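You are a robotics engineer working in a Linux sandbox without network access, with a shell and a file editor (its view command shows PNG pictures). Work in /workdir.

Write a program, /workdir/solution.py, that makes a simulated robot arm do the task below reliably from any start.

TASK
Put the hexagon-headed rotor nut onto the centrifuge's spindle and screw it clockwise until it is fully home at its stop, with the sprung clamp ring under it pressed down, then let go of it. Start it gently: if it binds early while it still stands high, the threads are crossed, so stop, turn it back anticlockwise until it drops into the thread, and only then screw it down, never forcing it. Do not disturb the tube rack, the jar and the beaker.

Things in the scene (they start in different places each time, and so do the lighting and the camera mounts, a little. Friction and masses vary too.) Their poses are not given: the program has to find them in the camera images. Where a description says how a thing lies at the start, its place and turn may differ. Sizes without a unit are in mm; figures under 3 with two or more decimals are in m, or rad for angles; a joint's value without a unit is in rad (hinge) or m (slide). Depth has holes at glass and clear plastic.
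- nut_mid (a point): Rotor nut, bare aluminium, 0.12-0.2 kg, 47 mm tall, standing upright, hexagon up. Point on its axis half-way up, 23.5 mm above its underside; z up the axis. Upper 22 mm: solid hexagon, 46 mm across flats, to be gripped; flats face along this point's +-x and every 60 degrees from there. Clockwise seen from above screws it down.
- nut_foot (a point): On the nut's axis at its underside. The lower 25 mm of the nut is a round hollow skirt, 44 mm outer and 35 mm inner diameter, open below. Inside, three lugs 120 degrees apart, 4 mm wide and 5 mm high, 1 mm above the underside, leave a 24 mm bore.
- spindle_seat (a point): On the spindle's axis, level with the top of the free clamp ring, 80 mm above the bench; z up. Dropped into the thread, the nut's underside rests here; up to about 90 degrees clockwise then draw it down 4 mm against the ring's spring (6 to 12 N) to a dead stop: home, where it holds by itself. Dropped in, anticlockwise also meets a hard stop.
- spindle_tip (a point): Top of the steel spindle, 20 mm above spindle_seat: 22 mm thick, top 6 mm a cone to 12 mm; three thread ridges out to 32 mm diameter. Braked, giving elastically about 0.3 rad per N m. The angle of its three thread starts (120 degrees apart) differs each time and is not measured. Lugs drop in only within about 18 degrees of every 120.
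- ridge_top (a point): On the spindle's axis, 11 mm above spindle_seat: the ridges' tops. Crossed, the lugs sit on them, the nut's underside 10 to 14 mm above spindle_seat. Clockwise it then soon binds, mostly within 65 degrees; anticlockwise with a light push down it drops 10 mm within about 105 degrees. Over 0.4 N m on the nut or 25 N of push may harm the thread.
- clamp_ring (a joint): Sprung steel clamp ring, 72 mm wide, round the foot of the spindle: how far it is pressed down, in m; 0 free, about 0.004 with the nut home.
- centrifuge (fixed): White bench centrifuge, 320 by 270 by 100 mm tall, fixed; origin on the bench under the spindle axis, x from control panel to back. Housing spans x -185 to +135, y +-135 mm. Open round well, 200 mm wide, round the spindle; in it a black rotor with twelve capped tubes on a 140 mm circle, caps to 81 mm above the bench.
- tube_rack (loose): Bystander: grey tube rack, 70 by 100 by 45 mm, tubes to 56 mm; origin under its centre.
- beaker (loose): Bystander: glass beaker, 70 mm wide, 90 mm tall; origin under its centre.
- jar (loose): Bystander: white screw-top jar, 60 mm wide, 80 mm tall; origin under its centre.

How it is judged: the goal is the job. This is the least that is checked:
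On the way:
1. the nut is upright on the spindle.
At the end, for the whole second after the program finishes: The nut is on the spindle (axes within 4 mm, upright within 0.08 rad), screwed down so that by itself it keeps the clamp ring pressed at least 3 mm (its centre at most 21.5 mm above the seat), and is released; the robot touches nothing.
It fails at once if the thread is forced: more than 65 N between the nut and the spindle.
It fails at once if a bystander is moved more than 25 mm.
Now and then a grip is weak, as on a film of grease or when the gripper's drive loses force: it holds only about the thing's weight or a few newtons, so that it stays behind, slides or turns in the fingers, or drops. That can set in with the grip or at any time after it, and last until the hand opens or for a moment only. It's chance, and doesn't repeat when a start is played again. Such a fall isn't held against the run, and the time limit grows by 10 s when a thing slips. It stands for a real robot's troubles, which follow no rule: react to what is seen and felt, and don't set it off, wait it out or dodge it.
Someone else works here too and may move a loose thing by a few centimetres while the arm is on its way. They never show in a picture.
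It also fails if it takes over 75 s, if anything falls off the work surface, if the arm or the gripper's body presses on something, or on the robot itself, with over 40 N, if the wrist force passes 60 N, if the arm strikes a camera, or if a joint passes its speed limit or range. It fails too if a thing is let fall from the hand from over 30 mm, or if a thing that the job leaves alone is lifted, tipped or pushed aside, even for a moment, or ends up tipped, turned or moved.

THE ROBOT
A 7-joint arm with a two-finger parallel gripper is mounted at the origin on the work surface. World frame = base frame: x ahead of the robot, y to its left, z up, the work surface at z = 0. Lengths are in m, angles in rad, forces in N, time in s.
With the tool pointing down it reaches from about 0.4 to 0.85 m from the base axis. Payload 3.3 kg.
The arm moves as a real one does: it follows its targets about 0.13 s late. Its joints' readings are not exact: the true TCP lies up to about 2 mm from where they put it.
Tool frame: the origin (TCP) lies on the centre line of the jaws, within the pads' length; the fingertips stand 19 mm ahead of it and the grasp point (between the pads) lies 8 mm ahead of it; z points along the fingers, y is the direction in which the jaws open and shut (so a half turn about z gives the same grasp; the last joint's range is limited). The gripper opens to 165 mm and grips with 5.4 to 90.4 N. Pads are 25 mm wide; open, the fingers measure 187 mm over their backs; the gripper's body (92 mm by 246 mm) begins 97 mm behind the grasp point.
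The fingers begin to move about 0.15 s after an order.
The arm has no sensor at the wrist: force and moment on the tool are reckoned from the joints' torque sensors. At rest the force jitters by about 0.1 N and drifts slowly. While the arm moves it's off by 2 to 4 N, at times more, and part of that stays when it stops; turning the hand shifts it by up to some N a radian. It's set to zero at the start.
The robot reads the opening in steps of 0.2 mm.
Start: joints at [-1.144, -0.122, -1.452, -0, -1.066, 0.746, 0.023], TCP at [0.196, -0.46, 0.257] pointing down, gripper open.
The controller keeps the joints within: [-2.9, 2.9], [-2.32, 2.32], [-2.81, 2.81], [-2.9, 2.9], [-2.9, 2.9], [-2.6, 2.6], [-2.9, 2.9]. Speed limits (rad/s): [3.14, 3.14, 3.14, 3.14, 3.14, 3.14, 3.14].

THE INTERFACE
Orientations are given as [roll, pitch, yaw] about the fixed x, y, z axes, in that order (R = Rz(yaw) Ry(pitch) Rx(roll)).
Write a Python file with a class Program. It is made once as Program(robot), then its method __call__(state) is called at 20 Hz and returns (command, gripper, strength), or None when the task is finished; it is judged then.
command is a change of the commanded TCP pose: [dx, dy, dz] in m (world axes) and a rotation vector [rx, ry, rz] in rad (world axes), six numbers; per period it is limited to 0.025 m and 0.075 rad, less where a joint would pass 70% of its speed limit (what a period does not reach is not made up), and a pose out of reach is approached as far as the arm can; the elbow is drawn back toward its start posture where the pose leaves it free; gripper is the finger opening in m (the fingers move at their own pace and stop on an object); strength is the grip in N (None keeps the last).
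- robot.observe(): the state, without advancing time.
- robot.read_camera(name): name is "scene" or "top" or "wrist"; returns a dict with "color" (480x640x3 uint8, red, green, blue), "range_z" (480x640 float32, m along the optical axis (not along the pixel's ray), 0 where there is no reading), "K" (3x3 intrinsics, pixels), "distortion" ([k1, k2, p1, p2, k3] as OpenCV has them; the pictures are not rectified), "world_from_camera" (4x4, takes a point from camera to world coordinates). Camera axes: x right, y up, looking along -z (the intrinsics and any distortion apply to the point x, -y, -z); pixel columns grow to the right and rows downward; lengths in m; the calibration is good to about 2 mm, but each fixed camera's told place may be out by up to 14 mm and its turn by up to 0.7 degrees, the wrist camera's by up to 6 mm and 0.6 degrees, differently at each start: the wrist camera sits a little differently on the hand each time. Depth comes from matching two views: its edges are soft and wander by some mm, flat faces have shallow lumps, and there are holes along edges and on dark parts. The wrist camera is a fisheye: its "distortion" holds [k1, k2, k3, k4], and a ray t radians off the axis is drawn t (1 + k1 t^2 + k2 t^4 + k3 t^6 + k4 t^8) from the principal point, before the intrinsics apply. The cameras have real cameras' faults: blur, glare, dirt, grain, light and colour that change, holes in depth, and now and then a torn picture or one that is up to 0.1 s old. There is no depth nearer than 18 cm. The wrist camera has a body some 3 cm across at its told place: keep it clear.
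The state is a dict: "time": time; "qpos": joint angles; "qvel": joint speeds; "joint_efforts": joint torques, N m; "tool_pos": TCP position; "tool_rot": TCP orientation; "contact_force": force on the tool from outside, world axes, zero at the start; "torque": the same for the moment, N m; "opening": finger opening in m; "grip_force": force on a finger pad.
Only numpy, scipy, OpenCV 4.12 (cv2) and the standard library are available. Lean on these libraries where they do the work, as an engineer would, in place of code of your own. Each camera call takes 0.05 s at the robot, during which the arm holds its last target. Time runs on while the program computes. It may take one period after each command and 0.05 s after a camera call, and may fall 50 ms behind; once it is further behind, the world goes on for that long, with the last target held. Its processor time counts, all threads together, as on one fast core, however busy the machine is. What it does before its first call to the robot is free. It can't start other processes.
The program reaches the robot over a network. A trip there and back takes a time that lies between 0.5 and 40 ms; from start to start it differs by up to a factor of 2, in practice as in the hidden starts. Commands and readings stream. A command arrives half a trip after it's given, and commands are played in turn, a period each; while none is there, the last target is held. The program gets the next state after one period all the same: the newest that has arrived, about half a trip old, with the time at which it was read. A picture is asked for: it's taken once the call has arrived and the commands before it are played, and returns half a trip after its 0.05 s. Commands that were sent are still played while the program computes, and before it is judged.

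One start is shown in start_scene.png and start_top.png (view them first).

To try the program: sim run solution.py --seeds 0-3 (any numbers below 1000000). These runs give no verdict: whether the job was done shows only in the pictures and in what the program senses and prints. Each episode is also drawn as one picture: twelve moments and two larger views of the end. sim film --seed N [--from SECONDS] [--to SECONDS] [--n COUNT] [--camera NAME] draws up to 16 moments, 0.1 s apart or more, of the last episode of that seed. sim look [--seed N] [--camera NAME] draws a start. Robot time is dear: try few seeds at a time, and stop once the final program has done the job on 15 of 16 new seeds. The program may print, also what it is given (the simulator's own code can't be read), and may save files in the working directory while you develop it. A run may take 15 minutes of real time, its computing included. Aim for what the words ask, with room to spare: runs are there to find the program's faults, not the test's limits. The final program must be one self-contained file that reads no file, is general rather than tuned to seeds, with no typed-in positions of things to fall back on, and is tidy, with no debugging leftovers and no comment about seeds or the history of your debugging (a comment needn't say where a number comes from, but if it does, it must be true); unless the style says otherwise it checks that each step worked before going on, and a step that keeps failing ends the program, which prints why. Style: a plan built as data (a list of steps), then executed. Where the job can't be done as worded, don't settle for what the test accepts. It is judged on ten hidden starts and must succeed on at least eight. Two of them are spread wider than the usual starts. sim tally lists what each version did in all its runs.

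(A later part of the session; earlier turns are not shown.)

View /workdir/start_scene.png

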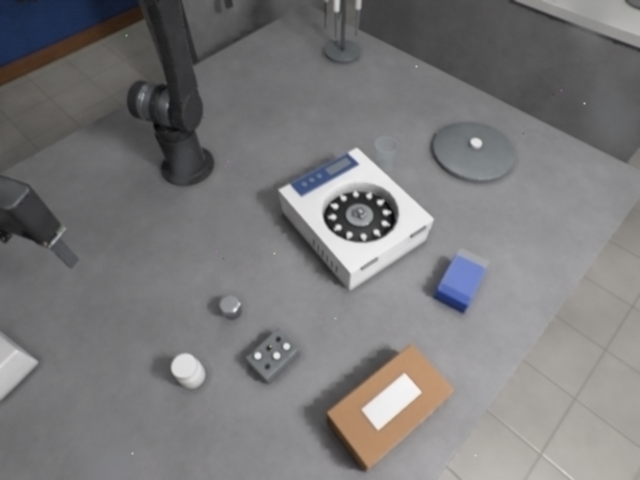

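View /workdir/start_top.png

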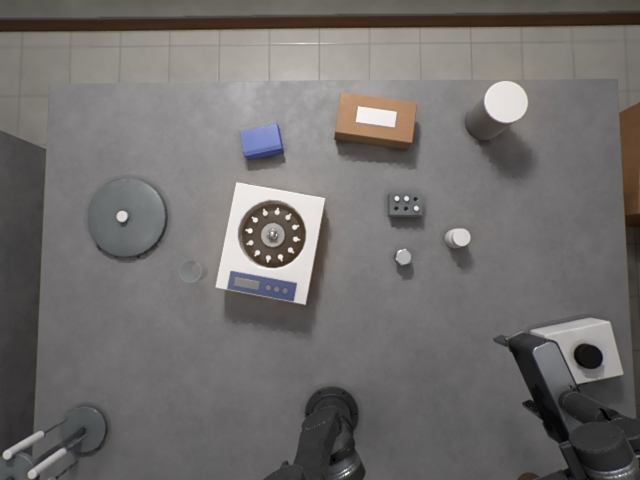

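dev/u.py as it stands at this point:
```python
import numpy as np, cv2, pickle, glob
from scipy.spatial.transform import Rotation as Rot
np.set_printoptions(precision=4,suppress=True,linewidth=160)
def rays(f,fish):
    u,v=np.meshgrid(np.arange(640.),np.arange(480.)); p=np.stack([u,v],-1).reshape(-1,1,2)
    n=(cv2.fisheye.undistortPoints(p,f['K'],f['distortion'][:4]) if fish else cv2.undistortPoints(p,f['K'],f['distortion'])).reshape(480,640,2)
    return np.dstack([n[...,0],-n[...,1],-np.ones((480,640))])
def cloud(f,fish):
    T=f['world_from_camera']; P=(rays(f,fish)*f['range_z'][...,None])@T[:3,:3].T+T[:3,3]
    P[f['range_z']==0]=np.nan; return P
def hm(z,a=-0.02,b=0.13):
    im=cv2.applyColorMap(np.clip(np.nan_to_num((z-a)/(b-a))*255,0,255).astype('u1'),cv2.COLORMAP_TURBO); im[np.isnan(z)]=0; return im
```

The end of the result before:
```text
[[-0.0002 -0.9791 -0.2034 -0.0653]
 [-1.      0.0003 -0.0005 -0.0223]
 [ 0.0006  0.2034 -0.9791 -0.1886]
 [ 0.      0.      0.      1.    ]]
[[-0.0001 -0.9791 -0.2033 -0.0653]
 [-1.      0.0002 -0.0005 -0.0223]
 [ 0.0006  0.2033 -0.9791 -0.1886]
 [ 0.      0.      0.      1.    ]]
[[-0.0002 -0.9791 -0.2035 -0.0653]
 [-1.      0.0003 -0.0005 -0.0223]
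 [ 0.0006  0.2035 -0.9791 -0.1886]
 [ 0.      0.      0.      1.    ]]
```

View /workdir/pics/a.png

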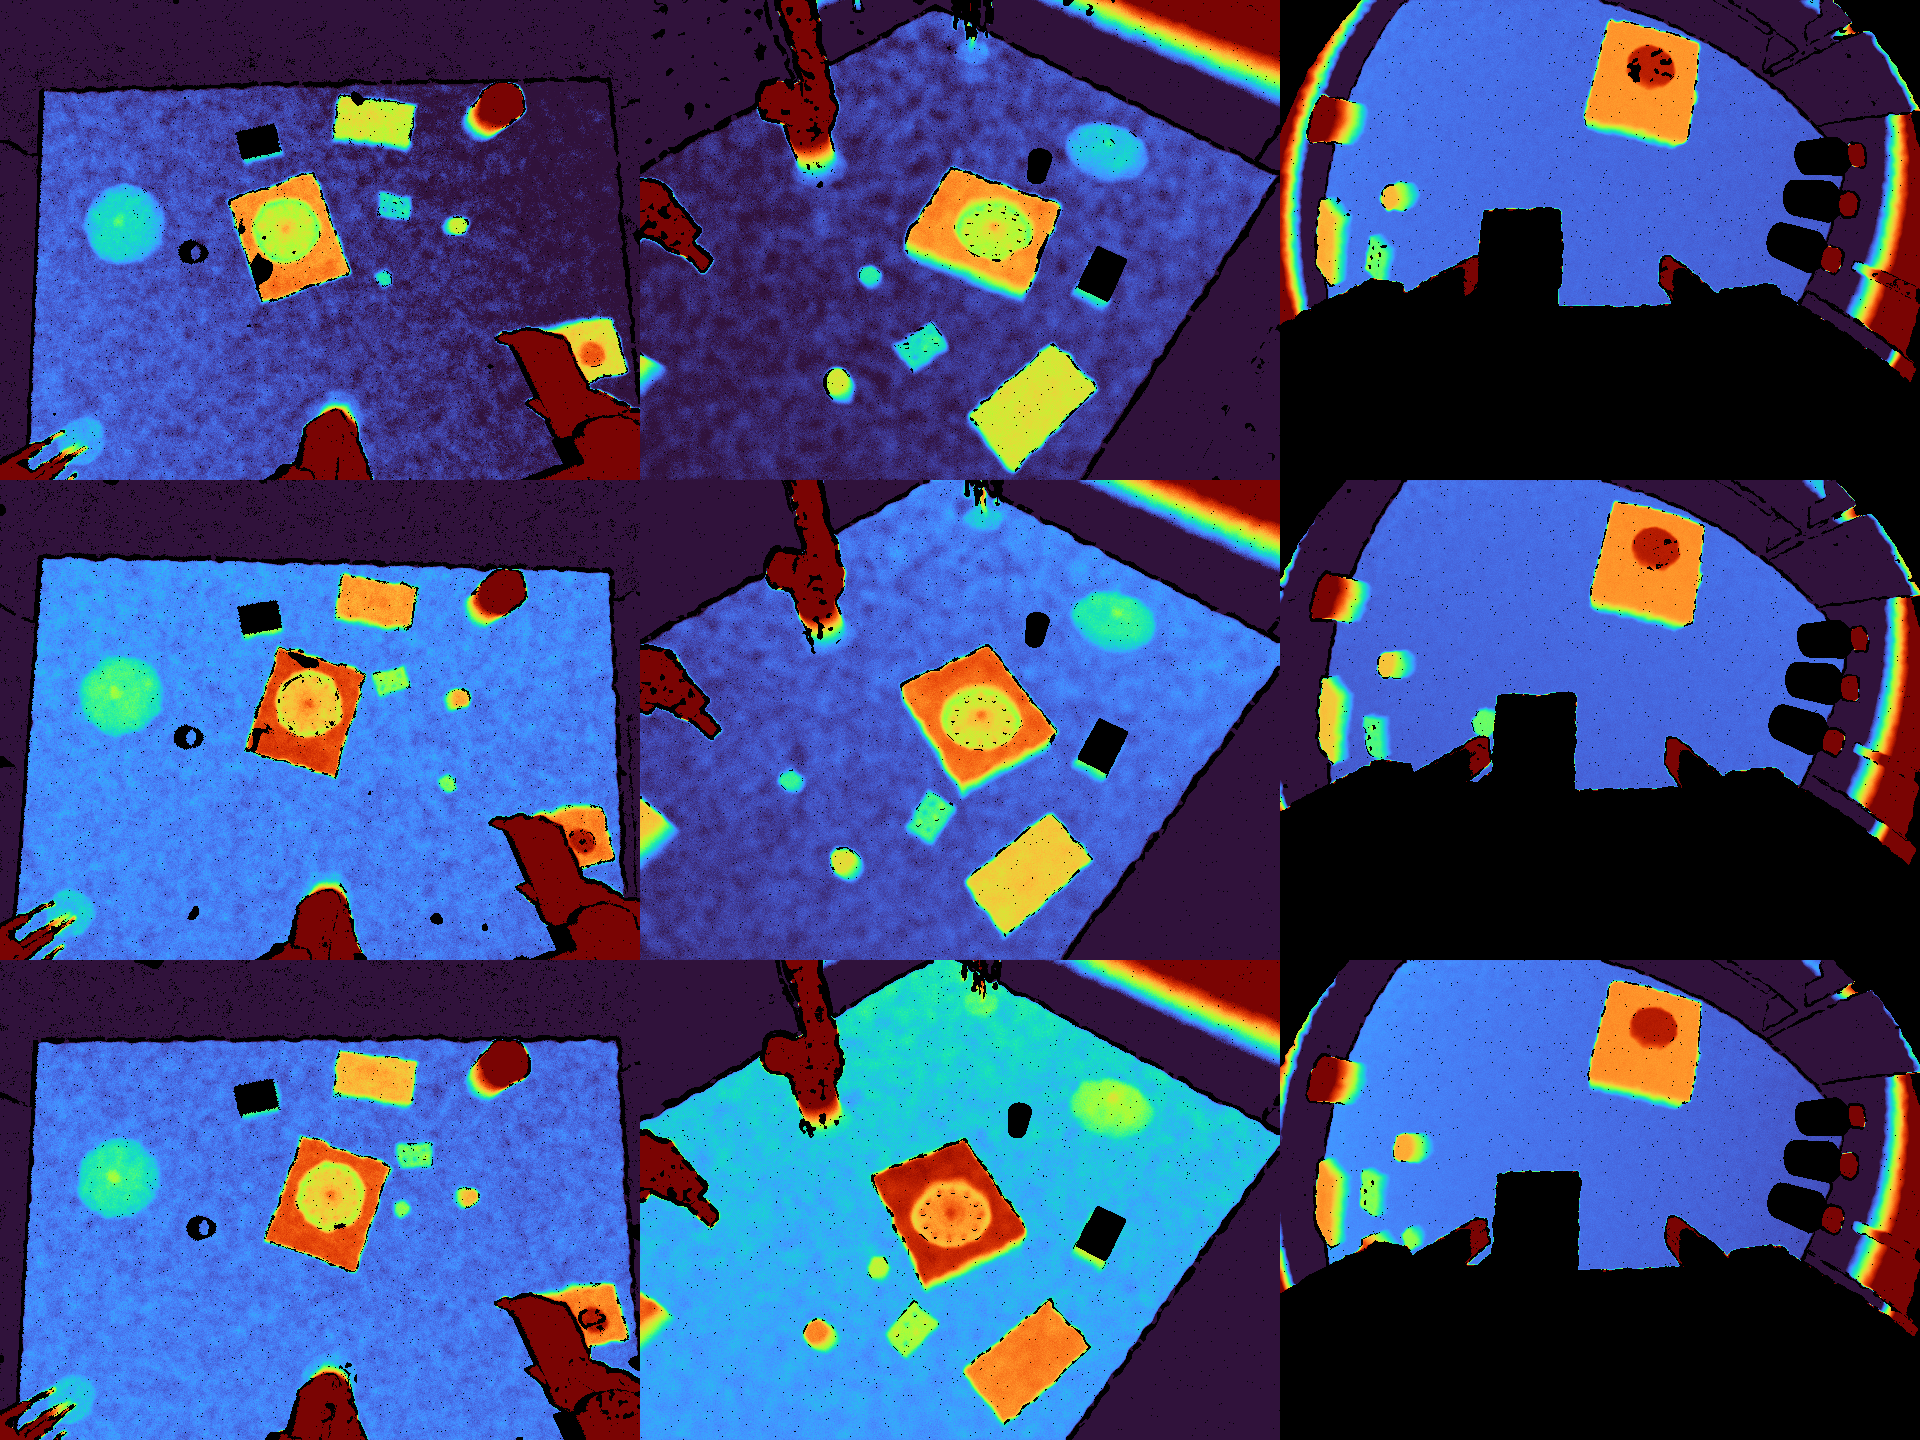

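```bash
cd /workdir; cat > dev/s1.py <<'E'
import numpy as np, cv2
from scipy.spatial.transform import Rotation as Rot
from scipy import ndimage as ndi
def pts(f,fish,step=1):
    v,u=np.mgrid[0:480:step,0:640:step]; z=f['range_z'][::step,::step]; ok=z>0
    p=np.stack([u[ok],v[ok]],-1).astype(float).reshape(-1,1,2)
    n=(cv2.fisheye.undistortPoints(p,f['K'],f['distortion'][:4]) if fish else cv2.undistortPoints(p,f['K'],f['distortion'])).reshape(-1,2)
    T=f['world_from_camera']
    return (np.c_[n[:,0],-n[:,1],-np.ones(len(n))]*z[ok][:,None])@T[:3,:3].T+T[:3,3]
def level(P):
    Q=P[(np.abs(P[:,2])<0.05)&(np.hypot(P[:,0]-0.5,P[:,1])<0.6)][::7]
    A=np.c_[Q[:,:2],np.ones(len(Q))]; c=np.array([0,0,np.median(Q[:,2])])
    for tol in (0.025,0.012,0.008,0.006):
        k=np.abs(A@c-Q[:,2])<tol; c=np.linalg.lstsq(A[k],Q[k,2],rcond=None)[0]
    P=P.copy(); P[:,2]-=P[:,:2]@c[:2]+c[2]; return P,c
CELL=0.004;X0,Y0=0.15,-0.7;NX,NY=200,350
def hmap(P):
    i=((P[:,0]-X0)/CELL).astype(int);j=((P[:,1]-Y0)/CELL).astype(int);k=(i>=0)&(i<NX)&(j>=0)&(j<NY)&(P[:,2]>-0.03)
    H=np.full((NX,NY),-1.,'f4');np.maximum.at(H,(i[k],j[k]),P[k,2].astype('f4'));H[H==-1]=np.nan;return H
def ring(a,b):
    n=int(b/CELL)+1;r=np.hypot(*np.mgrid[-n:n+1,-n:n+1])*CELL;k=((r>=a)&(r<=b)).astype('f4');return k/k.sum()
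def share(H,lo,hi,a,b):
    k=ring(a,b);return cv2.filter2D(((H>lo)&(H<hi)).astype('f4'),-1,k)/np.maximum(cv2.filter2D(np.isfinite(H).astype('f4'),-1,k),0.4)
def scores(H):
    w=share(H,0.05,0.088,0.03,0.09)*share(H,0.088,0.115,0.108,0.13)
    n=share(H,0.03,0.06,0,0.017)*share(H,-0.03,0.018,0.036,0.048)
    return w,n
def peak(S):
    S=cv2.GaussianBlur(S,(0,0),1);i,j=np.unravel_index(S.argmax(),S.shape);return np.array([X0+(i+.5)*CELL,Y0+(j+.5)*CELL]),S[i,j]
E
cat > dev/v1.py <<'E'
from u import *
from s1 import *
import time
rows=[]
for fn in sorted(glob.glob('data/p0*')):
    d=pickle.load(open(fn,'rb'));row=[]
    for c in('top','scene'):
        t=time.time();P,cc=level(pts(d[c][0],False));H=hmap(P);w,n=scores(H)
        print(c,cc,peak(w),peak(n),time.time()-t)
        row+=[hm(H),hm(n,0,1)]
    rows.append(np.hstack(row))
    print(np.nanstd(d['top'][0]['range_z'][300:380,150:250]-d['top'][1]['range_z'][300:380,150:250]))
cv2.imwrite('pics/a.png',np.vstack(rows))
E
python3 dev/v1.py
```

View /workdir/pics/a.png

```text
top [-0.0035  0.0109 -0.0106] (array([0.572, 0.154]), np.float32(0.988116)) (array([ 0.42 , -0.142]), np.float32(0.97286546)) 0.09689998626708984
scene [ 0.0023  0.0068 -0.0145] (array([0.584, 0.142]), np.float32(0.99167097)) (array([ 0.42 , -0.154]), np.float32(0.9436533)) 0.07073760032653809
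0.12210609
top [0.0044 0.0019 0.0032] (array([0.604, 0.066]), np.float32(0.98372966)) (array([ 0.368, -0.37 ]), np.float32(0.9762811)) 0.06909728050231934
scene [ 0.0002  0.0114 -0.004 ] (array([0.588, 0.078]), np.float32(0.9947948)) (array([ 0.348, -0.358]), np.float32(0.9202644)) 0.07326912879943848
0.10847402
top [-0.0033  0.0021  0.0033] (array([ 0.564, -0.002]), np.float32(0.98824507)) (array([ 0.528, -0.218]), np.float32(0.98007816)) 0.06395149230957031
scene [-0.0084  0.0083  0.0208] (array([ 0.552, -0.002]), np.float32(0.99387574)) (array([ 0.508, -0.214]), np.float32(0.95221394)) 0.06289911270141602
0.11101303
```

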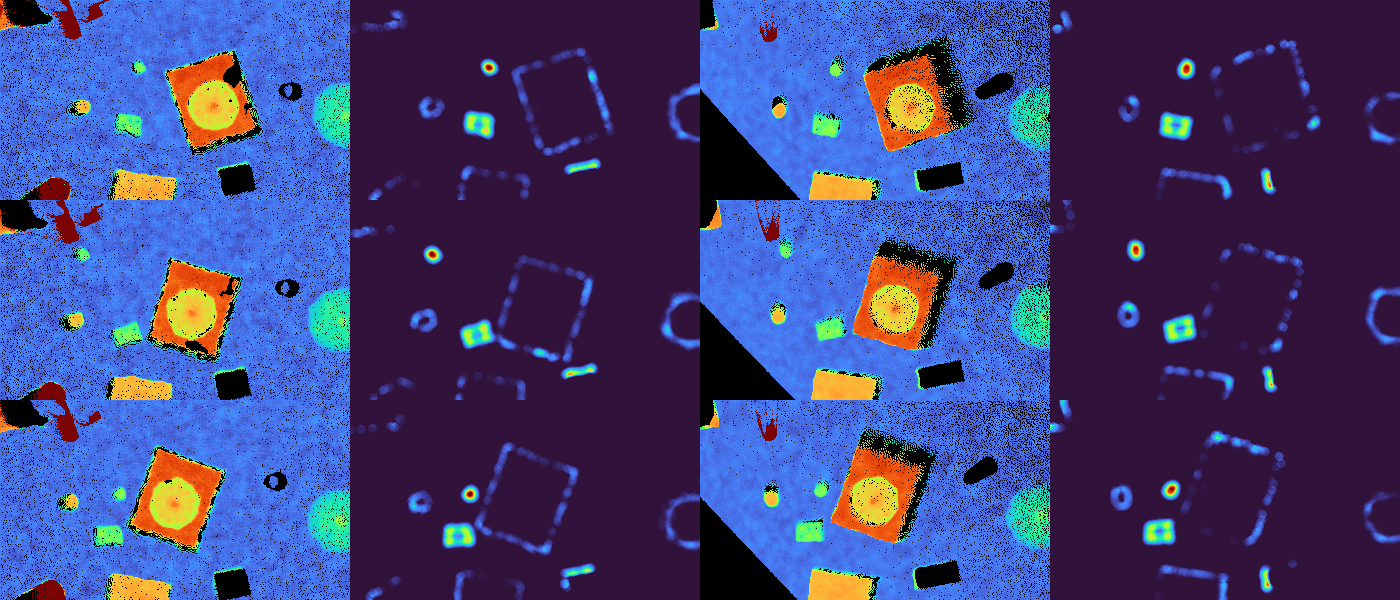

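```bash
cd /workdir; cat dev/s1.py > dev/probe1.py; cat >> dev/probe1.py <<'E'
import pickle,os
def down(y): return Rot.from_euler('xyz',[np.pi,0,y])
class Program:
    def __init__(s, robot):
        s.r=robot; s.g=s.run(); s.log=[]; s.fr=[]; s.op=0.165; s.tag=''
    def __call__(s, st):
        s.st=st
        c=next(s.g,None)
        if c is None:
            pickle.dump((s.log,s.fr),open('/workdir/data/p1_%d.pkl'%os.getpid(),'wb')); return None
        s.log.append((s.tag,st,s.p.copy(),s.yaw))
        return c,s.op,30.
    def to(s,p,yaw):
        R=down(yaw); c=np.r_[p-s.p,(R*s.R.inv()).as_rotvec()]; s.p=np.array(p);s.R=R;s.yaw=yaw; return c
    def move(s,p,yaw,v=0.3,w=1.0):
        p=np.array(p);p0,y0=s.p,s.yaw;n=int(max(np.linalg.norm(p-p0)/v,abs(yaw-y0)/w,0.4)*1.5*20)
        for k in range(1,n+1):
            t=k/n;a=t*t*(3-2*t); yield s.to(p0+a*(p-p0),y0+a*(yaw-y0))
    def wait(s,t):
        for _ in range(int(t*20)): yield np.zeros(6)
    def snap(s,name):
        yield from s.wait(0.5)
        s.fr.append((name,s.st,s.r.read_camera('wrist')))
    def run(s):
        s.p=s.st['tool_pos'].copy();s.R=Rot.from_euler('xyz',s.st['tool_rot']);s.yaw=s.st['tool_rot'][2]
        P,_=level(pts(s.r.read_camera('top'),False));w,n=scores(hmap(P));w=peak(w)[0];n=peak(n)[0]
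        print(w,n)
        y=np.arctan2(w[1],w[0])+np.pi
        s.tag='go'
        yield from s.move([*w,0.2],y-np.pi/2); yield from s.snap('w0')
        yield from s.move([*w,0.15],y-np.pi/2); yield from s.snap('w1')
        s.tag='turn'
        yield from s.move([*w,0.15],y); yield from s.snap('w2')
        yield from s.move([*w,0.15],y+np.pi/2); yield from s.snap('w3')
        s.tag='slow'
        yield from s.move([*w,0.15],y+1,w=0.4); yield from s.wait(0.5)
        s.tag='z'
        yield from s.move([*w,0.13],y+1,v=0.015); yield from s.wait(0.5)
        yield from s.move([*w,0.16],y+1,v=0.05); yield from s.wait(0.5)
        s.tag='go'
        y=np.arctan2(n[1],n[0])+np.pi
        yield from s.move([*n,0.16],y); yield from s.snap('n0')
        yield from s.move([*n,0.10],y); yield from s.snap('n1')
        s.op=0.1
        yield from s.move([*n,0.075],y); yield from s.snap('n2')
        s.op=0.046
        yield from s.move([n[0]+0.03,n[1],0.08],y); yield from s.snap('n3')
E
time sim run dev/probe1.py --seeds 1-2; ls data pics
```

```text
seed 1: ran (25.48 s, 0.07 s of it while the program computed)
  peaks (forces smoothed over 0.04 s; joint_speed as a share of its limit): {'wrist_N': 1.23, 'joint_speed': 0.32}
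  printed:
    [0.572 0.154] [ 0.42  -0.142]
seed 2: ran (25.71 s, 0.06 s of it while the program computed)
  peaks (forces smoothed over 0.04 s; joint_speed as a share of its limit): {'wrist_N': 1.74, 'joint_speed': 0.32}; upsets: ['nut was moved 19 mm at 19.5 s']
  printed:
    [0.604 0.066] [ 0.368 -0.37 ]
seed 1 drawn, picture: /workdir/pics/film_5_1.png
seed 2 drawn, picture: /workdir/pics/film_5_2.png
2 run
data:
p0_0_1127.pkl
p0_1_1129.pkl
p0_2_1126.pkl
p1_2586.pkl
p1_2587.pkl

pics:
a.png
film_5_1.png
film_5_2.png
look_1.png
look_2.png
look_3.png
look_4.png

real	0m29.187s
user	0m0.026s
sys	0m0.004s
```

```bash
cd /workdir; cat > dev/v2.py <<'E'
from u import *
import sys
for k,fn in enumerate(sorted(glob.glob('data/p1*'))):
    log,fr=pickle.load(open(fn,'rb'))
    ims=[f['color'][:340,:,::-1] for n,s,f in fr]; hs=[hm(cloud(f,True)[...,2])[:340] for n,s,f in fr]
    cv2.imwrite('pics/a%d.png'%k,np.vstack([np.hstack([ims[i] for i in (1,2,3)]),np.hstack([hs[i] for i in (1,2,3)]),np.hstack([ims[i] for i in (4,5,7)]),np.hstack([hs[i] for i in (4,5,7)])]))
    if k==0:
      for t,st,p,y in log[::4]:
        print(t,'%.2f'%st['time'],st['qpos'].round(2),(st['tool_pos']-p).round(4)*1000,st['contact_force'].round(1),st['torque'].round(2),'%.3f'%st['joint_efforts'][6],'%.3f'%((st['tool_rot'][2]-y+np.pi)%(2*np.pi)-np.pi))
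E
python3 dev/v2.py
```

View /workdir/pics/a0.png

View /workdir/pics/film_5_2.png

```text
go 0.00 [-1.14 -0.12 -1.45  0.   -1.07  0.74  0.02] [-0.2 -0.4  0. ] [0. 0. 0.] [ 0.   -0.01  0.  ] 0.014 0.000
go 0.33 [-1.14 -0.12 -1.46 -0.   -1.07  0.74  0.02] [-5.  -8.   1.4] [-0.6  0.7  0.1] [-0.02  0.11 -0.07] -0.045 0.001
go 0.53 [-1.12 -0.14 -1.47 -0.   -1.07  0.74  0.05] [-10.  -17.3   3.4] [-0.3 -0.8  0.3] [-0.01  0.03  0.01] 0.058 0.003
go 0.72 [-1.09 -0.17 -1.5  -0.   -1.08  0.73  0.09] [-14.4 -24.8   4.7] [-0.6 -0.5 -0.4] [-0.03  0.03  0.03] 0.069 0.005
go 0.93 [-1.03 -0.21 -1.53 -0.   -1.1   0.72  0.15] [-18.3 -31.3   5.5] [-0.6  0.4 -0.4] [-0.02  0.02  0.02] 0.049 0.007
go 1.12 [-0.95 -0.26 -1.58 -0.   -1.12  0.7   0.24] [-21.5 -36.8   6.1] [1.2 0.2 0. ] [ 0.   -0.01 -0.11] -0.067 0.008
go 1.32 [-0.85 -0.3  -1.61 -0.   -1.13  0.69  0.35] [-24.1 -41.2   6.5] [ 0.4 -0.8  0.1] [-0.   -0.   -0.03] 0.006 0.008
go 1.52 [-0.73 -0.33 -1.65 -0.   -1.15  0.68  0.48] [-26.  -44.4   6.9] [ 0.4  0.2 -0. ] [ 0.    0.   -0.04] 0.011 0.009
go 1.73 [-0.59 -0.35 -1.67 -0.   -1.15  0.67  0.63] [-27.4 -46.6   7.1] [0.2 0.1 0.2] [ 0.02 -0.   -0.03] 0.030 0.010
go 1.93 [-0.44 -0.36 -1.68 -0.   -1.15  0.66  0.78] [-29.1 -46.9   7.7] [0.5 1.2 0.7] [ 0.1  -0.01 -0.05] -0.012 0.010
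go 2.12 [-0.3  -0.34 -1.68 -0.   -1.14  0.66  0.94] [-31.4 -45.9   6. ] [-1.1 -0.2 -0.2] [0.01 0.04 0.08] 0.117 0.011
go 2.33 [-0.17 -0.3  -1.66 -0.   -1.12  0.66  1.08] [-30.  -44.    5.6] [-0.6 -0.2 -0.3] [-0.01  0.01  0.05] 0.102 0.013
go 2.52 [-0.05 -0.24 -1.62 -0.   -1.1   0.66  1.21] [-27.8 -41.4   5.5] [-0.5 -0.  -0.1] [0.03 0.01 0.05] 0.081 0.016
go 2.73 [ 0.05 -0.17 -1.57 -0.   -1.07  0.67  1.32] [-25.9 -37.6   5.2] [-1.2 -0.4 -0.8] [-0.05  0.03  0.11] 0.143 0.016
go 2.92 [ 0.13 -0.1  -1.52 -0.   -1.04  0.69  1.41] [-23.1 -32.6   4.8] [-0.4  0.  -0.4] [ 0.01 -0.    0.03] 0.096 0.014
go 3.12 [ 0.19 -0.03 -1.47 -0.   -1.01  0.7   1.48] [-19.7 -26.4   4.3] [ 0.1  0.5 -0.4] [ 0.03 -0.01 -0.  ] 0.049 0.012
go 3.33 [ 0.24  0.02 -1.42 -0.   -0.98  0.72  1.53] [-14.5 -19.5   3.9] [-0.6  0.6  0.1] [ 0.07 -0.    0.06] 0.118 0.009
go 3.52 [ 0.26  0.07 -1.38 -0.   -0.97  0.73  1.57] [ -7.9 -12.2   3.6] [ 1.4  0.9 -0.3] [ 0.05 -0.05 -0.1 ] -0.057 0.005
go 3.73 [ 0.28  0.1  -1.35 -0.   -0.95  0.74  1.59] [-1.7 -3.5  2.7] [-0.1  1.1 -0.9] [ 0.02 -0.01  0.04] 0.083 0.001
go 3.92 [ 0.28  0.1  -1.35 -0.   -0.95  0.74  1.59] [ 0.2 -0.9  2.6] [-0.8  0.5  0.1] [0.04 0.03 0.07] 0.127 -0.000
go 4.12 [ 0.28  0.1  -1.35 -0.   -0.95  0.74  1.59] [ 0.4 -0.8  2.7] [-1.3  0.6 -0.5] [0.02 0.03 0.1 ] 0.132 -0.000
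go 4.40 [ 0.28  0.1  -1.35 -0.   -0.95  0.74  1.59] [ 0.3 -0.7 10.4] [-1.6  0.7 -0.6] [-0.    0.05  0.14] 0.166 0.000
go 4.60 [ 0.28  0.11 -1.36 -0.   -0.95  0.72  1.59] [ 2.  -0.1 25.9] [-0.8 -0.   2.4] [0.16 0.03 0.08] 0.113 0.000
go 4.80 [ 0.28  0.11 -1.4  -0.   -0.94  0.69  1.59] [ 0.8 -0.5 19.1] [0.8 1.  0.6] [ 0.12 -0.02 -0.06] -0.002 0.000
go 5.00 [ 0.28  0.12 -1.43 -0.   -0.93  0.67  1.59] [ 0.  -0.7  3.8] [-0.8 -0.3 -0.1] [0.09 0.02 0.06] 0.090 0.000
go 5.20 [ 0.28  0.12 -1.43 -0.   -0.93  0.67  1.59] [ 0.6 -0.6  2.7] [0.  1.2 1.9] [ 0.22 -0.01 -0.  ] 0.050 0.000
turn 5.40 [ 0.28  0.12 -1.43 -0.   -0.93  0.67  1.59] [ 0.7 -0.5  2.7] [-0.   1.2  2. ] [ 0.23 -0.    0.02] 0.075 -0.002
turn 5.67 [ 0.28  0.12 -1.43 -0.   -0.93  0.67  1.59] [ 0.6 -0.6  2.5] [-0.5  0.8  1.5] [0.17 0.01 0.03] -0.010 -0.044
turn 5.87 [ 0.28  0.12 -1.43 -0.   -0.93  0.67  1.53] [ 0.6 -0.5  2.4] [-0.7  0.1  0.3] [0.06 0.02 0.07] 0.020 -0.092
turn 6.07 [ 0.28  0.12 -1.43 -0.   -0.93  0.67  1.43] [ 0.7 -0.5  2.2] [1.5 1.2 0.7] [ 0.12 -0.02 -0.14] -0.196 -0.132
turn 6.27 [ 0.28  0.12 -1.43 -0.   -0.93  0.67  1.28] [ 0.7 -0.6  1.9] [-0.2  1.5  0.2] [ 0.09  0.02 -0.03] -0.080 -0.160
turn 6.47 [ 0.28  0.12 -1.43 -0.   -0.93  0.67  1.11] [ 0.6 -0.6  1.6] [ 2.2  1.4 -0.2] [ 0.04 -0.04 -0.21] -0.263 -0.178
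turn 6.67 [ 0.28  0.12 -1.43 -0.   -0.93  0.67  0.92] [ 0.5 -0.4  1.3] [1.5 3.1 1.6] [ 0.19  0.05 -0.25] -0.304 -0.185
turn 6.87 [ 0.28  0.12 -1.43 -0.   -0.93  0.67  0.72] [ 0.4 -0.2  1. ] [2.7 4.3 0.6] [ 0.16 -0.02 -0.41] -0.453 -0.181
turn 7.07 [ 0.28  0.12 -1.43 -0.   -0.93  0.67  0.52] [0.3 0.1 0.8] [1.8 3.  1.1] [ 0.15  0.05 -0.3 ] -0.339 -0.163
turn 7.27 [ 0.28  0.12 -1.43 -0.   -0.93  0.66  0.34] [0.3 0.4 0.8] [2.  4.7 0.6] [ 0.15  0.02 -0.42] -0.468 -0.137
turn 7.47 [ 0.28  0.12 -1.43 -0.   -0.93  0.66  0.19] [0.3 0.5 0.8] [ 1.3  6.  -0. ] [ 0.16 -0.03 -0.5 ] -0.564 -0.101
turn 7.67 [ 0.28  0.12 -1.43 -0.   -0.93  0.66  0.08] [0.3 0.5 0.8] [2.7 6.3 0.5] [ 0.17 -0.02 -0.53] -0.583 -0.054
turn 7.87 [ 0.28  0.11 -1.43 -0.   -0.93  0.66  0.03] [0.4 0.5 1.1] [2.2 6.6 0.2] [ 0.17 -0.02 -0.55] -0.613 -0.006
turn 8.07 [ 0.28  0.11 -1.43 -0.   -0.93  0.66  0.02] [ 0.6 -0.1  2. ] [2.  6.6 1. ] [ 0.16  0.05 -0.55] -0.592 0.001
turn 8.27 [ 0.28  0.11 -1.43 -0.   -0.93  0.66  0.02] [ 0.4 -0.4  2.5] [1.8 7.2 0.6] [ 0.17  0.04 -0.61] -0.617 0.001
turn 8.53 [ 0.28  0.11 -1.43  0.   -0.93  0.66  0.02] [ 0.4 -0.5  2.6] [1.6 7.  0.8] [ 0.19  0.03 -0.59] -0.643 -0.031
turn 8.73 [ 0.28  0.11 -1.43  0.   -0.93  0.66 -0.02] [ 0.4 -0.5  2.5] [ 2.   7.5 -0.3] [ 0.2  -0.05 -0.64] -0.670 -0.081
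turn 8.93 [ 0.28  0.11 -1.43  0.   -0.93  0.66 -0.11] [ 0.3 -0.6  2.5] [ 1.3  7.5 -1.2] [ 0.21 -0.13 -0.62] -0.670 -0.124
turn 9.13 [ 0.28  0.11 -1.43  0.   -0.93  0.66 -0.25] [ 0.3 -0.5  2.5] [1.2 7.6 0.7] [ 0.18  0.04 -0.59] -0.643 -0.155
turn 9.33 [ 0.28  0.11 -1.43  0.   -0.93  0.66 -0.42] [ 0.3 -0.6  2.5] [0.4 8.9 0.1] [ 0.22  0.02 -0.68] -0.736 -0.176
turn 9.53 [ 0.28  0.11 -1.43  0.   -0.93  0.66 -0.61] [ 0.2 -0.6  2.5] [-1.2  9.8 -0. ] [ 0.23  0.04 -0.73] -0.768 -0.186
turn 9.73 [ 0.28  0.11 -1.43  0.   -0.93  0.66 -0.81] [ 0.2 -0.6  2.5] [-1.7  9.6  0.8] [ 0.19  0.1  -0.68] -0.709 -0.185
turn 9.93 [ 0.28  0.11 -1.43  0.   -0.93  0.66 -1.01] [ 0.1 -0.6  2.5] [-2.5  9.2 -0.2] [ 0.24  0.07 -0.59] -0.627 -0.170
turn 10.13 [ 0.28  0.11 -1.43  0.   -0.93  0.66 -1.19] [ 0.  -0.6  2.4] [-2.1  9.1  0.6] [ 0.18  0.07 -0.45] -0.501 -0.147
turn 10.33 [ 0.28  0.11 -1.43  0.   -0.93  0.67 -1.35] [-0.2 -0.7  2.4] [-4.   9.6 -0.3] [ 0.26  0.09 -0.51] -0.553 -0.114
turn 10.53 [ 0.28  0.11 -1.43  0.   -0.93  0.67 -1.47] [-0.4 -0.7  2.4] [-5.1 10.3 -0.6] [ 0.29  0.12 -0.54] -0.591 -0.070
turn 10.73 [ 0.28  0.11 -1.43  0.   -0.93  0.67 -1.54] [-0.5 -0.8  2.4] [-4.   8.6  0. ] [ 0.21  0.1  -0.35] -0.401 -0.017
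turn 10.93 [ 0.28  0.11 -1.43  0.   -0.93  0.67 -1.56] [ 0.1 -0.6  2.7] [-3.9  9.  -0.4] [ 0.25  0.09 -0.35] -0.389 -0.000
turn 11.13 [ 0.28  0.12 -1.43  0.   -0.93  0.67 -1.56] [ 0.3 -0.6  2.6] [-3.9  9.4 -0.6] [ 0.3   0.1  -0.36] -0.406 0.001
slow 11.40 [ 0.28  0.12 -1.43  0.   -0.93  0.67 -1.56] [ 0.4 -0.5  2.5] [-4.   9.  -0.3] [ 0.25  0.08 -0.36] -0.307 0.009
slow 11.60 [ 0.28  0.12 -1.43  0.   -0.93  0.67 -1.54] [ 0.4 -0.5  2.5] [-4.3  9.2 -0.6] [ 0.27  0.1  -0.39] -0.344 0.031
slow 11.80 [ 0.28  0.12 -1.43  0.   -0.93  0.67 -1.51] [ 0.4 -0.5  2.6] [-5.5  8.5 -0.8] [ 0.27  0.13 -0.51] -0.462 0.050
slow 12.00 [ 0.28  0.12 -1.43  0.   -0.93  0.67 -1.45] [ 0.5 -0.5  2.5] [-4.3  8.6 -0.4] [ 0.23  0.1  -0.46] -0.432 0.064
slow 12.20 [ 0.28  0.12 -1.43  0.   -0.93  0.67 -1.38] [ 0.4 -0.5  2.5] [-4.2  9.5 -0.2] [ 0.24  0.09 -0.51] -0.451 0.072
slow 12.40 [ 0.28  0.12 -1.43  0.   -0.93  0.67 -1.3 ] [ 0.4 -0.5  2.5] [-3.9  9.1  0.1] [ 0.22  0.1  -0.51] -0.470 0.075
slow 12.60 [ 0.28  0.12 -1.43  0.   -0.93  0.67 -1.22] [ 0.4 -0.5  2.5] [-4.  10.1  0.5] [ 0.2   0.12 -0.61] -0.555 0.072
slow 12.80 [ 0.28  0.12 -1.43  0.   -0.93  0.67 -1.14] [ 0.4 -0.5  2.5] [-3.6  9.7 -0.7] [ 0.29  0.07 -0.61] -0.600 0.061
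slow 13.00 [ 0.28  0.12 -1.43  0.   -0.93  0.67 -1.07] [ 0.4 -0.5  2.5] [-2.4  8.   0.4] [ 0.16  0.09 -0.5 ] -0.468 0.047
slow 13.20 [ 0.28  0.12 -1.43  0.   -0.93  0.67 -1.02] [ 0.7 -0.4  2.5] [-3.7  9.5  0.5] [ 0.2   0.11 -0.69] -0.638 0.030
slow 13.40 [ 0.28  0.12 -1.43  0.   -0.93  0.67 -0.99] [ 1.  -0.4  2.7] [-1.9  8.8  0.8] [ 0.17  0.08 -0.55] -0.511 0.008
slow 13.60 [ 0.28  0.11 -1.43  0.   -0.93  0.67 -0.98] [ 0.6 -0.5  2.7] [-1.6  9.8  0.5] [ 0.21  0.07 -0.57] -0.548 -0.000
slow 13.80 [ 0.28  0.11 -1.43  0.   -0.93  0.67 -0.98] [ 0.4 -0.7  2.6] [-1.3 10.1 -0.3] [ 0.27  0.03 -0.57] -0.535 -0.000
z 14.00 [ 0.28  0.11 -1.43  0.   -0.93  0.67 -0.98] [ 0.4 -0.7  2.9] [-1.6 10.4 -0.4] [ 0.27  0.02 -0.61] -0.570 -0.000
z 14.20 [ 0.28  0.11 -1.43  0.   -0.93  0.67 -0.98] [ 0.3 -0.7  3.9] [-1.3 10.6 -0.1] [ 0.25  0.02 -0.59] -0.612 -0.000
z 14.40 [ 0.28  0.11 -1.43  0.   -0.93  0.66 -0.98] [-0.  -0.7  4.9] [-3.   9.8  0.1] [ 0.24  0.08 -0.66] -0.714 0.000
z 14.60 [ 0.28  0.11 -1.44  0.   -0.93  0.66 -0.98] [ 0.2 -0.5  5.8] [-1.8 10.4 -0. ] [ 0.26  0.04 -0.61] -0.679 0.000
z 14.80 [ 0.28  0.11 -1.44  0.   -0.93  0.66 -0.98] [ 0.5 -0.5  6.5] [-2.1  9.6  0.8] [ 0.18  0.09 -0.59] -0.658 0.000
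z 15.00 [ 0.28  0.12 -1.44  0.   -0.93  0.65 -0.98] [ 0.4 -0.5  5.8] [-2.   8.5  0.6] [ 0.16  0.09 -0.54] -0.600 0.000
z 15.20 [ 0.28  0.12 -1.45  0.   -0.92  0.65 -0.98] [ 0.4 -0.5  5.3] [-2.   9.2  0.4] [ 0.2   0.08 -0.57] -0.585 0.000
z 15.40 [ 0.28  0.12 -1.45  0.   -0.92  0.65 -0.98] [ 0.4 -0.5  4.7] [-2.1  9.6  0.4] [ 0.2   0.07 -0.61] -0.643 0.000
z 15.60 [ 0.28  0.12 -1.46  0.   -0.92  0.64 -0.98] [ 0.4 -0.5  4. ] [-2.6  8.8  0. ] [ 0.2   0.07 -0.6 ] -0.658 0.000
z 15.80 [ 0.28  0.12 -1.46  0.   -0.92  0.64 -0.98] [ 0.4 -0.5  3.1] [-3.1  9.7  0.1] [ 0.23  0.08 -0.67] -0.714 0.000
z 16.00 [ 0.28  0.12 -1.46  0.   -0.92  0.64 -0.98] [ 0.4 -0.5  2.6] [-3.8  9.6  0.1] [ 0.22  0.11 -0.71] -0.754 0.000
z 16.20 [ 0.28  0.12 -1.46  0.   -0.92  0.64 -0.98] [ 0.4 -0.5  2.6] [-4.   9.4  0.3] [ 0.2   0.12 -0.72] -0.777 0.000
z 16.40 [ 0.28  0.12 -1.46  0.   -0.92  0.64 -0.98] [ 0.4 -0.5  1.6] [-3.9  9.4  0.3] [ 0.2   0.12 -0.73] -0.759 0.000
z 16.60 [ 0.28  0.12 -1.46  0.   -0.92  0.64 -0.98] [ 0.3 -0.6 -5.1] [-3.5  9.9  0.5] [ 0.18  0.09 -0.73] -0.779 0.000
z 16.80 [ 0.28  0.12 -1.45  0.   -0.92  0.65 -0.98] [-0.5 -0.8 -9.2] [-2.9  9.  -0.4] [ 0.23  0.07 -0.63] -0.667 0.000
z 17.00 [ 0.28  0.12 -1.43  0.   -0.93  0.66 -0.98] [ 0.6 -0.5 -6.5] [-2.7  9.5 -1. ] [ 0.31  0.02 -0.64] -0.660 0.000
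z 17.20 [ 0.28  0.11 -1.42  0.   -0.93  0.67 -0.98] [ 0.6 -0.4 -1. ] [-2.4 10.7 -0.9] [ 0.34  0.01 -0.68] -0.686 0.001
z 17.40 [ 0.28  0.11 -1.41  0.   -0.94  0.68 -0.98] [ 0.5 -0.5  2.4] [-1.7  9.2 -1.3] [ 0.33 -0.03 -0.55] -0.544 0.001
z 17.60 [ 0.28  0.11 -1.41  0.   -0.94  0.68 -0.98] [ 0.3 -0.5  2.5] [-1.6  9.4 -1.1] [ 0.32 -0.01 -0.54] -0.518 0.001
go 17.80 [ 0.28  0.11 -1.41  0.   -0.94  0.68 -0.98] [1.1 1.  2.5] [-1.9  9.6 -1.2] [ 0.31 -0.02 -0.58] -0.546 0.009
go 18.00 [ 0.28  0.11 -1.42  0.   -0.94  0.68 -0.98] [ 6.7 11.2  4.4] [-1.8 10.2  0. ] [ 0.32 -0.   -0.61] -0.565 0.061
go 18.20 [ 0.26  0.08 -1.44  0.   -0.95  0.67 -0.93] [10.8 19.7  3.7] [-0.8  9.3  0.1] [ 0.23  0.01 -0.52] -0.483 0.106
go 18.40 [ 0.23  0.04 -1.48  0.   -0.96  0.66 -0.84] [14.3 26.4  3.7] [-0.6 10.2 -0.6] [ 0.31 -0.03 -0.63] -0.605 0.143
go 18.60 [ 0.18 -0.01 -1.53  0.   -0.98  0.64 -0.73] [16.9 31.3  3.8] [-0.1  9.8  0.3] [ 0.24  0.01 -0.65] -0.591 0.170
go 18.80 [ 0.12 -0.06 -1.58  0.   -1.    0.62 -0.61] [18.4 34.1  3.9] [ 2.3  9.8 -0.1] [ 0.26 -0.06 -0.65] -0.618 0.185
go 19.00 [ 0.06 -0.11 -1.62  0.   -1.02  0.61 -0.48] [18.9 34.8  4. ] [ 1.3  9.5 -0.6] [ 0.24 -0.07 -0.74] -0.697 0.190
go 19.20 [-0.02 -0.16 -1.66  0.   -1.04  0.6  -0.35] [18.1 33.5  4. ] [2.6 7.6 0.3] [ 0.19 -0.03 -0.62] -0.592 0.182
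go 19.40 [-0.1  -0.2  -1.7   0.   -1.05  0.59 -0.23] [15.5 29.7  4. ] [2.4 6.2 0.1] [ 0.16 -0.04 -0.54] -0.513 0.161
go 19.60 [-0.17 -0.23 -1.72  0.   -1.07  0.59 -0.13] [12.  23.5  4. ] [2.6 6.4 0.7] [ 0.16 -0.01 -0.61] -0.554 0.130
go 19.80 [-0.24 -0.25 -1.74  0.   -1.07  0.58 -0.05] [ 8.1 16.4  4. ] [ 3.1  5.5 -0.6] [ 0.1  -0.11 -0.58] -0.533 0.091
go 20.00 [-0.28 -0.26 -1.74  0.   -1.08  0.58  0.  ] [3.9 7.1 3.6] [ 3.   5.1 -0.8] [ 0.08 -0.11 -0.52] -0.485 0.042
go 20.20 [-0.3  -0.26 -1.75  0.   -1.08  0.58  0.02] [0.4 0.  2.9] [2.2 4.7 0.8] [ 0.15  0.02 -0.46] -0.406 0.004
go 20.40 [-0.3  -0.26 -1.75  0.   -1.08  0.58  0.03] [ 0.2 -0.4  2.6] [ 2.4  4.8 -0.9] [ 0.09 -0.11 -0.45] -0.397 0.000
go 20.60 [-0.3  -0.26 -1.75  0.   -1.08  0.58  0.03] [ 0.1 -0.3  3.7] [ 2.7  4.4 -0.5] [ 0.1  -0.08 -0.43] -0.393 0.000
go 20.88 [-0.3  -0.26 -1.75  0.   -1.08  0.57  0.03] [ 0.3 -0.4 22.1] [2.4 3.6 0.1] [ 0.07 -0.11 -0.36] -0.382 0.000
go 21.07 [-0.3  -0.26 -1.79  0.   -1.06  0.54  0.03] [ 0.6 -0.5 28.8] [2.7 3.1 1.4] [ 0.14  0.02 -0.34] -0.363 0.000
go 21.27 [-0.3  -0.25 -1.84  0.   -1.04  0.51  0.03] [-0.1 -0.3 11.1] [ 2.1  5.2 -0.6] [ 0.15 -0.02 -0.45] -0.514 0.000
go 21.48 [-0.3  -0.24 -1.85  0.   -1.03  0.5   0.03] [ 0.2 -0.4  2.8] [1.6 4.4 1.2] [ 0.19  0.07 -0.38] -0.416 0.000
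go 21.68 [-0.3  -0.24 -1.85  0.   -1.03  0.5   0.03] [ 0.7 -0.5  2.8] [2.4 4.4 1.3] [ 0.2   0.05 -0.42] -0.442 0.000
go 21.94 [-0.3  -0.24 -1.85 -0.   -1.03  0.5   0.03] [ 0.7 -0.6  6.5] [2.4 4.5 1.2] [ 0.18  0.03 -0.43] -0.466 0.000
go 22.14 [-0.3  -0.24 -1.86 -0.   -1.03  0.49  0.02] [ 0.5 -0.6 13.3] [2.3 4.6 0.8] [ 0.14 -0.02 -0.41] -0.465 0.000
go 22.34 [-0.3  -0.23 -1.87 -0.   -1.02  0.48  0.02] [ 0.3 -0.4 10.6] [2.2 4.8 0.7] [ 0.17  0.02 -0.43] -0.447 0.000
go 22.54 [-0.3  -0.23 -1.89 -0.   -1.01  0.47  0.02] [ 0.1 -0.4  3.2] [2.3 4.6 1. ] [ 0.19  0.06 -0.41] -0.429 0.001
go 22.74 [-0.3  -0.23 -1.89 -0.   -1.01  0.47  0.02] [ 0.5 -0.6  2.6] [2.1 5.1 1.2] [ 0.19  0.04 -0.46] -0.451 0.000
go 22.94 [-0.3  -0.23 -1.89 -0.   -1.01  0.47  0.02] [-0.1 -0.6  2.5] [2.4 5.4 1.4] [ 0.21  0.06 -0.47] -0.458 0.000
go 23.21 [-0.3  -0.23 -1.89 -0.   -1.01  0.47  0.03] [-10.5  -0.6  -0.5] [2.3 4.9 0.5] [ 0.17  0.07 -0.48] -0.443 -0.000
go 23.41 [-0.29 -0.2  -1.86 -0.   -1.    0.48  0.03] [-13.3  -0.9  -0.7] [ 2.5  4.3 -0.4] [ 0.09 -0.08 -0.43] -0.378 -0.001
go 23.61 [-0.28 -0.17 -1.83 -0.   -0.99  0.48  0.04] [-2.6 -1.1  1.5] [ 3.   4.  -0.8] [ 0.08 -0.17 -0.38] -0.324 -0.000
go 23.81 [-0.28 -0.16 -1.82 -0.   -0.98  0.49  0.04] [1.  0.6 2.3] [ 2.2  3.4 -0.2] [ 0.08 -0.06 -0.33] -0.295 0.003
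go 24.01 [-0.28 -0.16 -1.82 -0.   -0.98  0.49  0.04] [0.7 0.1 2.5] [ 2.2  4.4 -0.4] [ 0.1  -0.08 -0.41] -0.372 0.002
```

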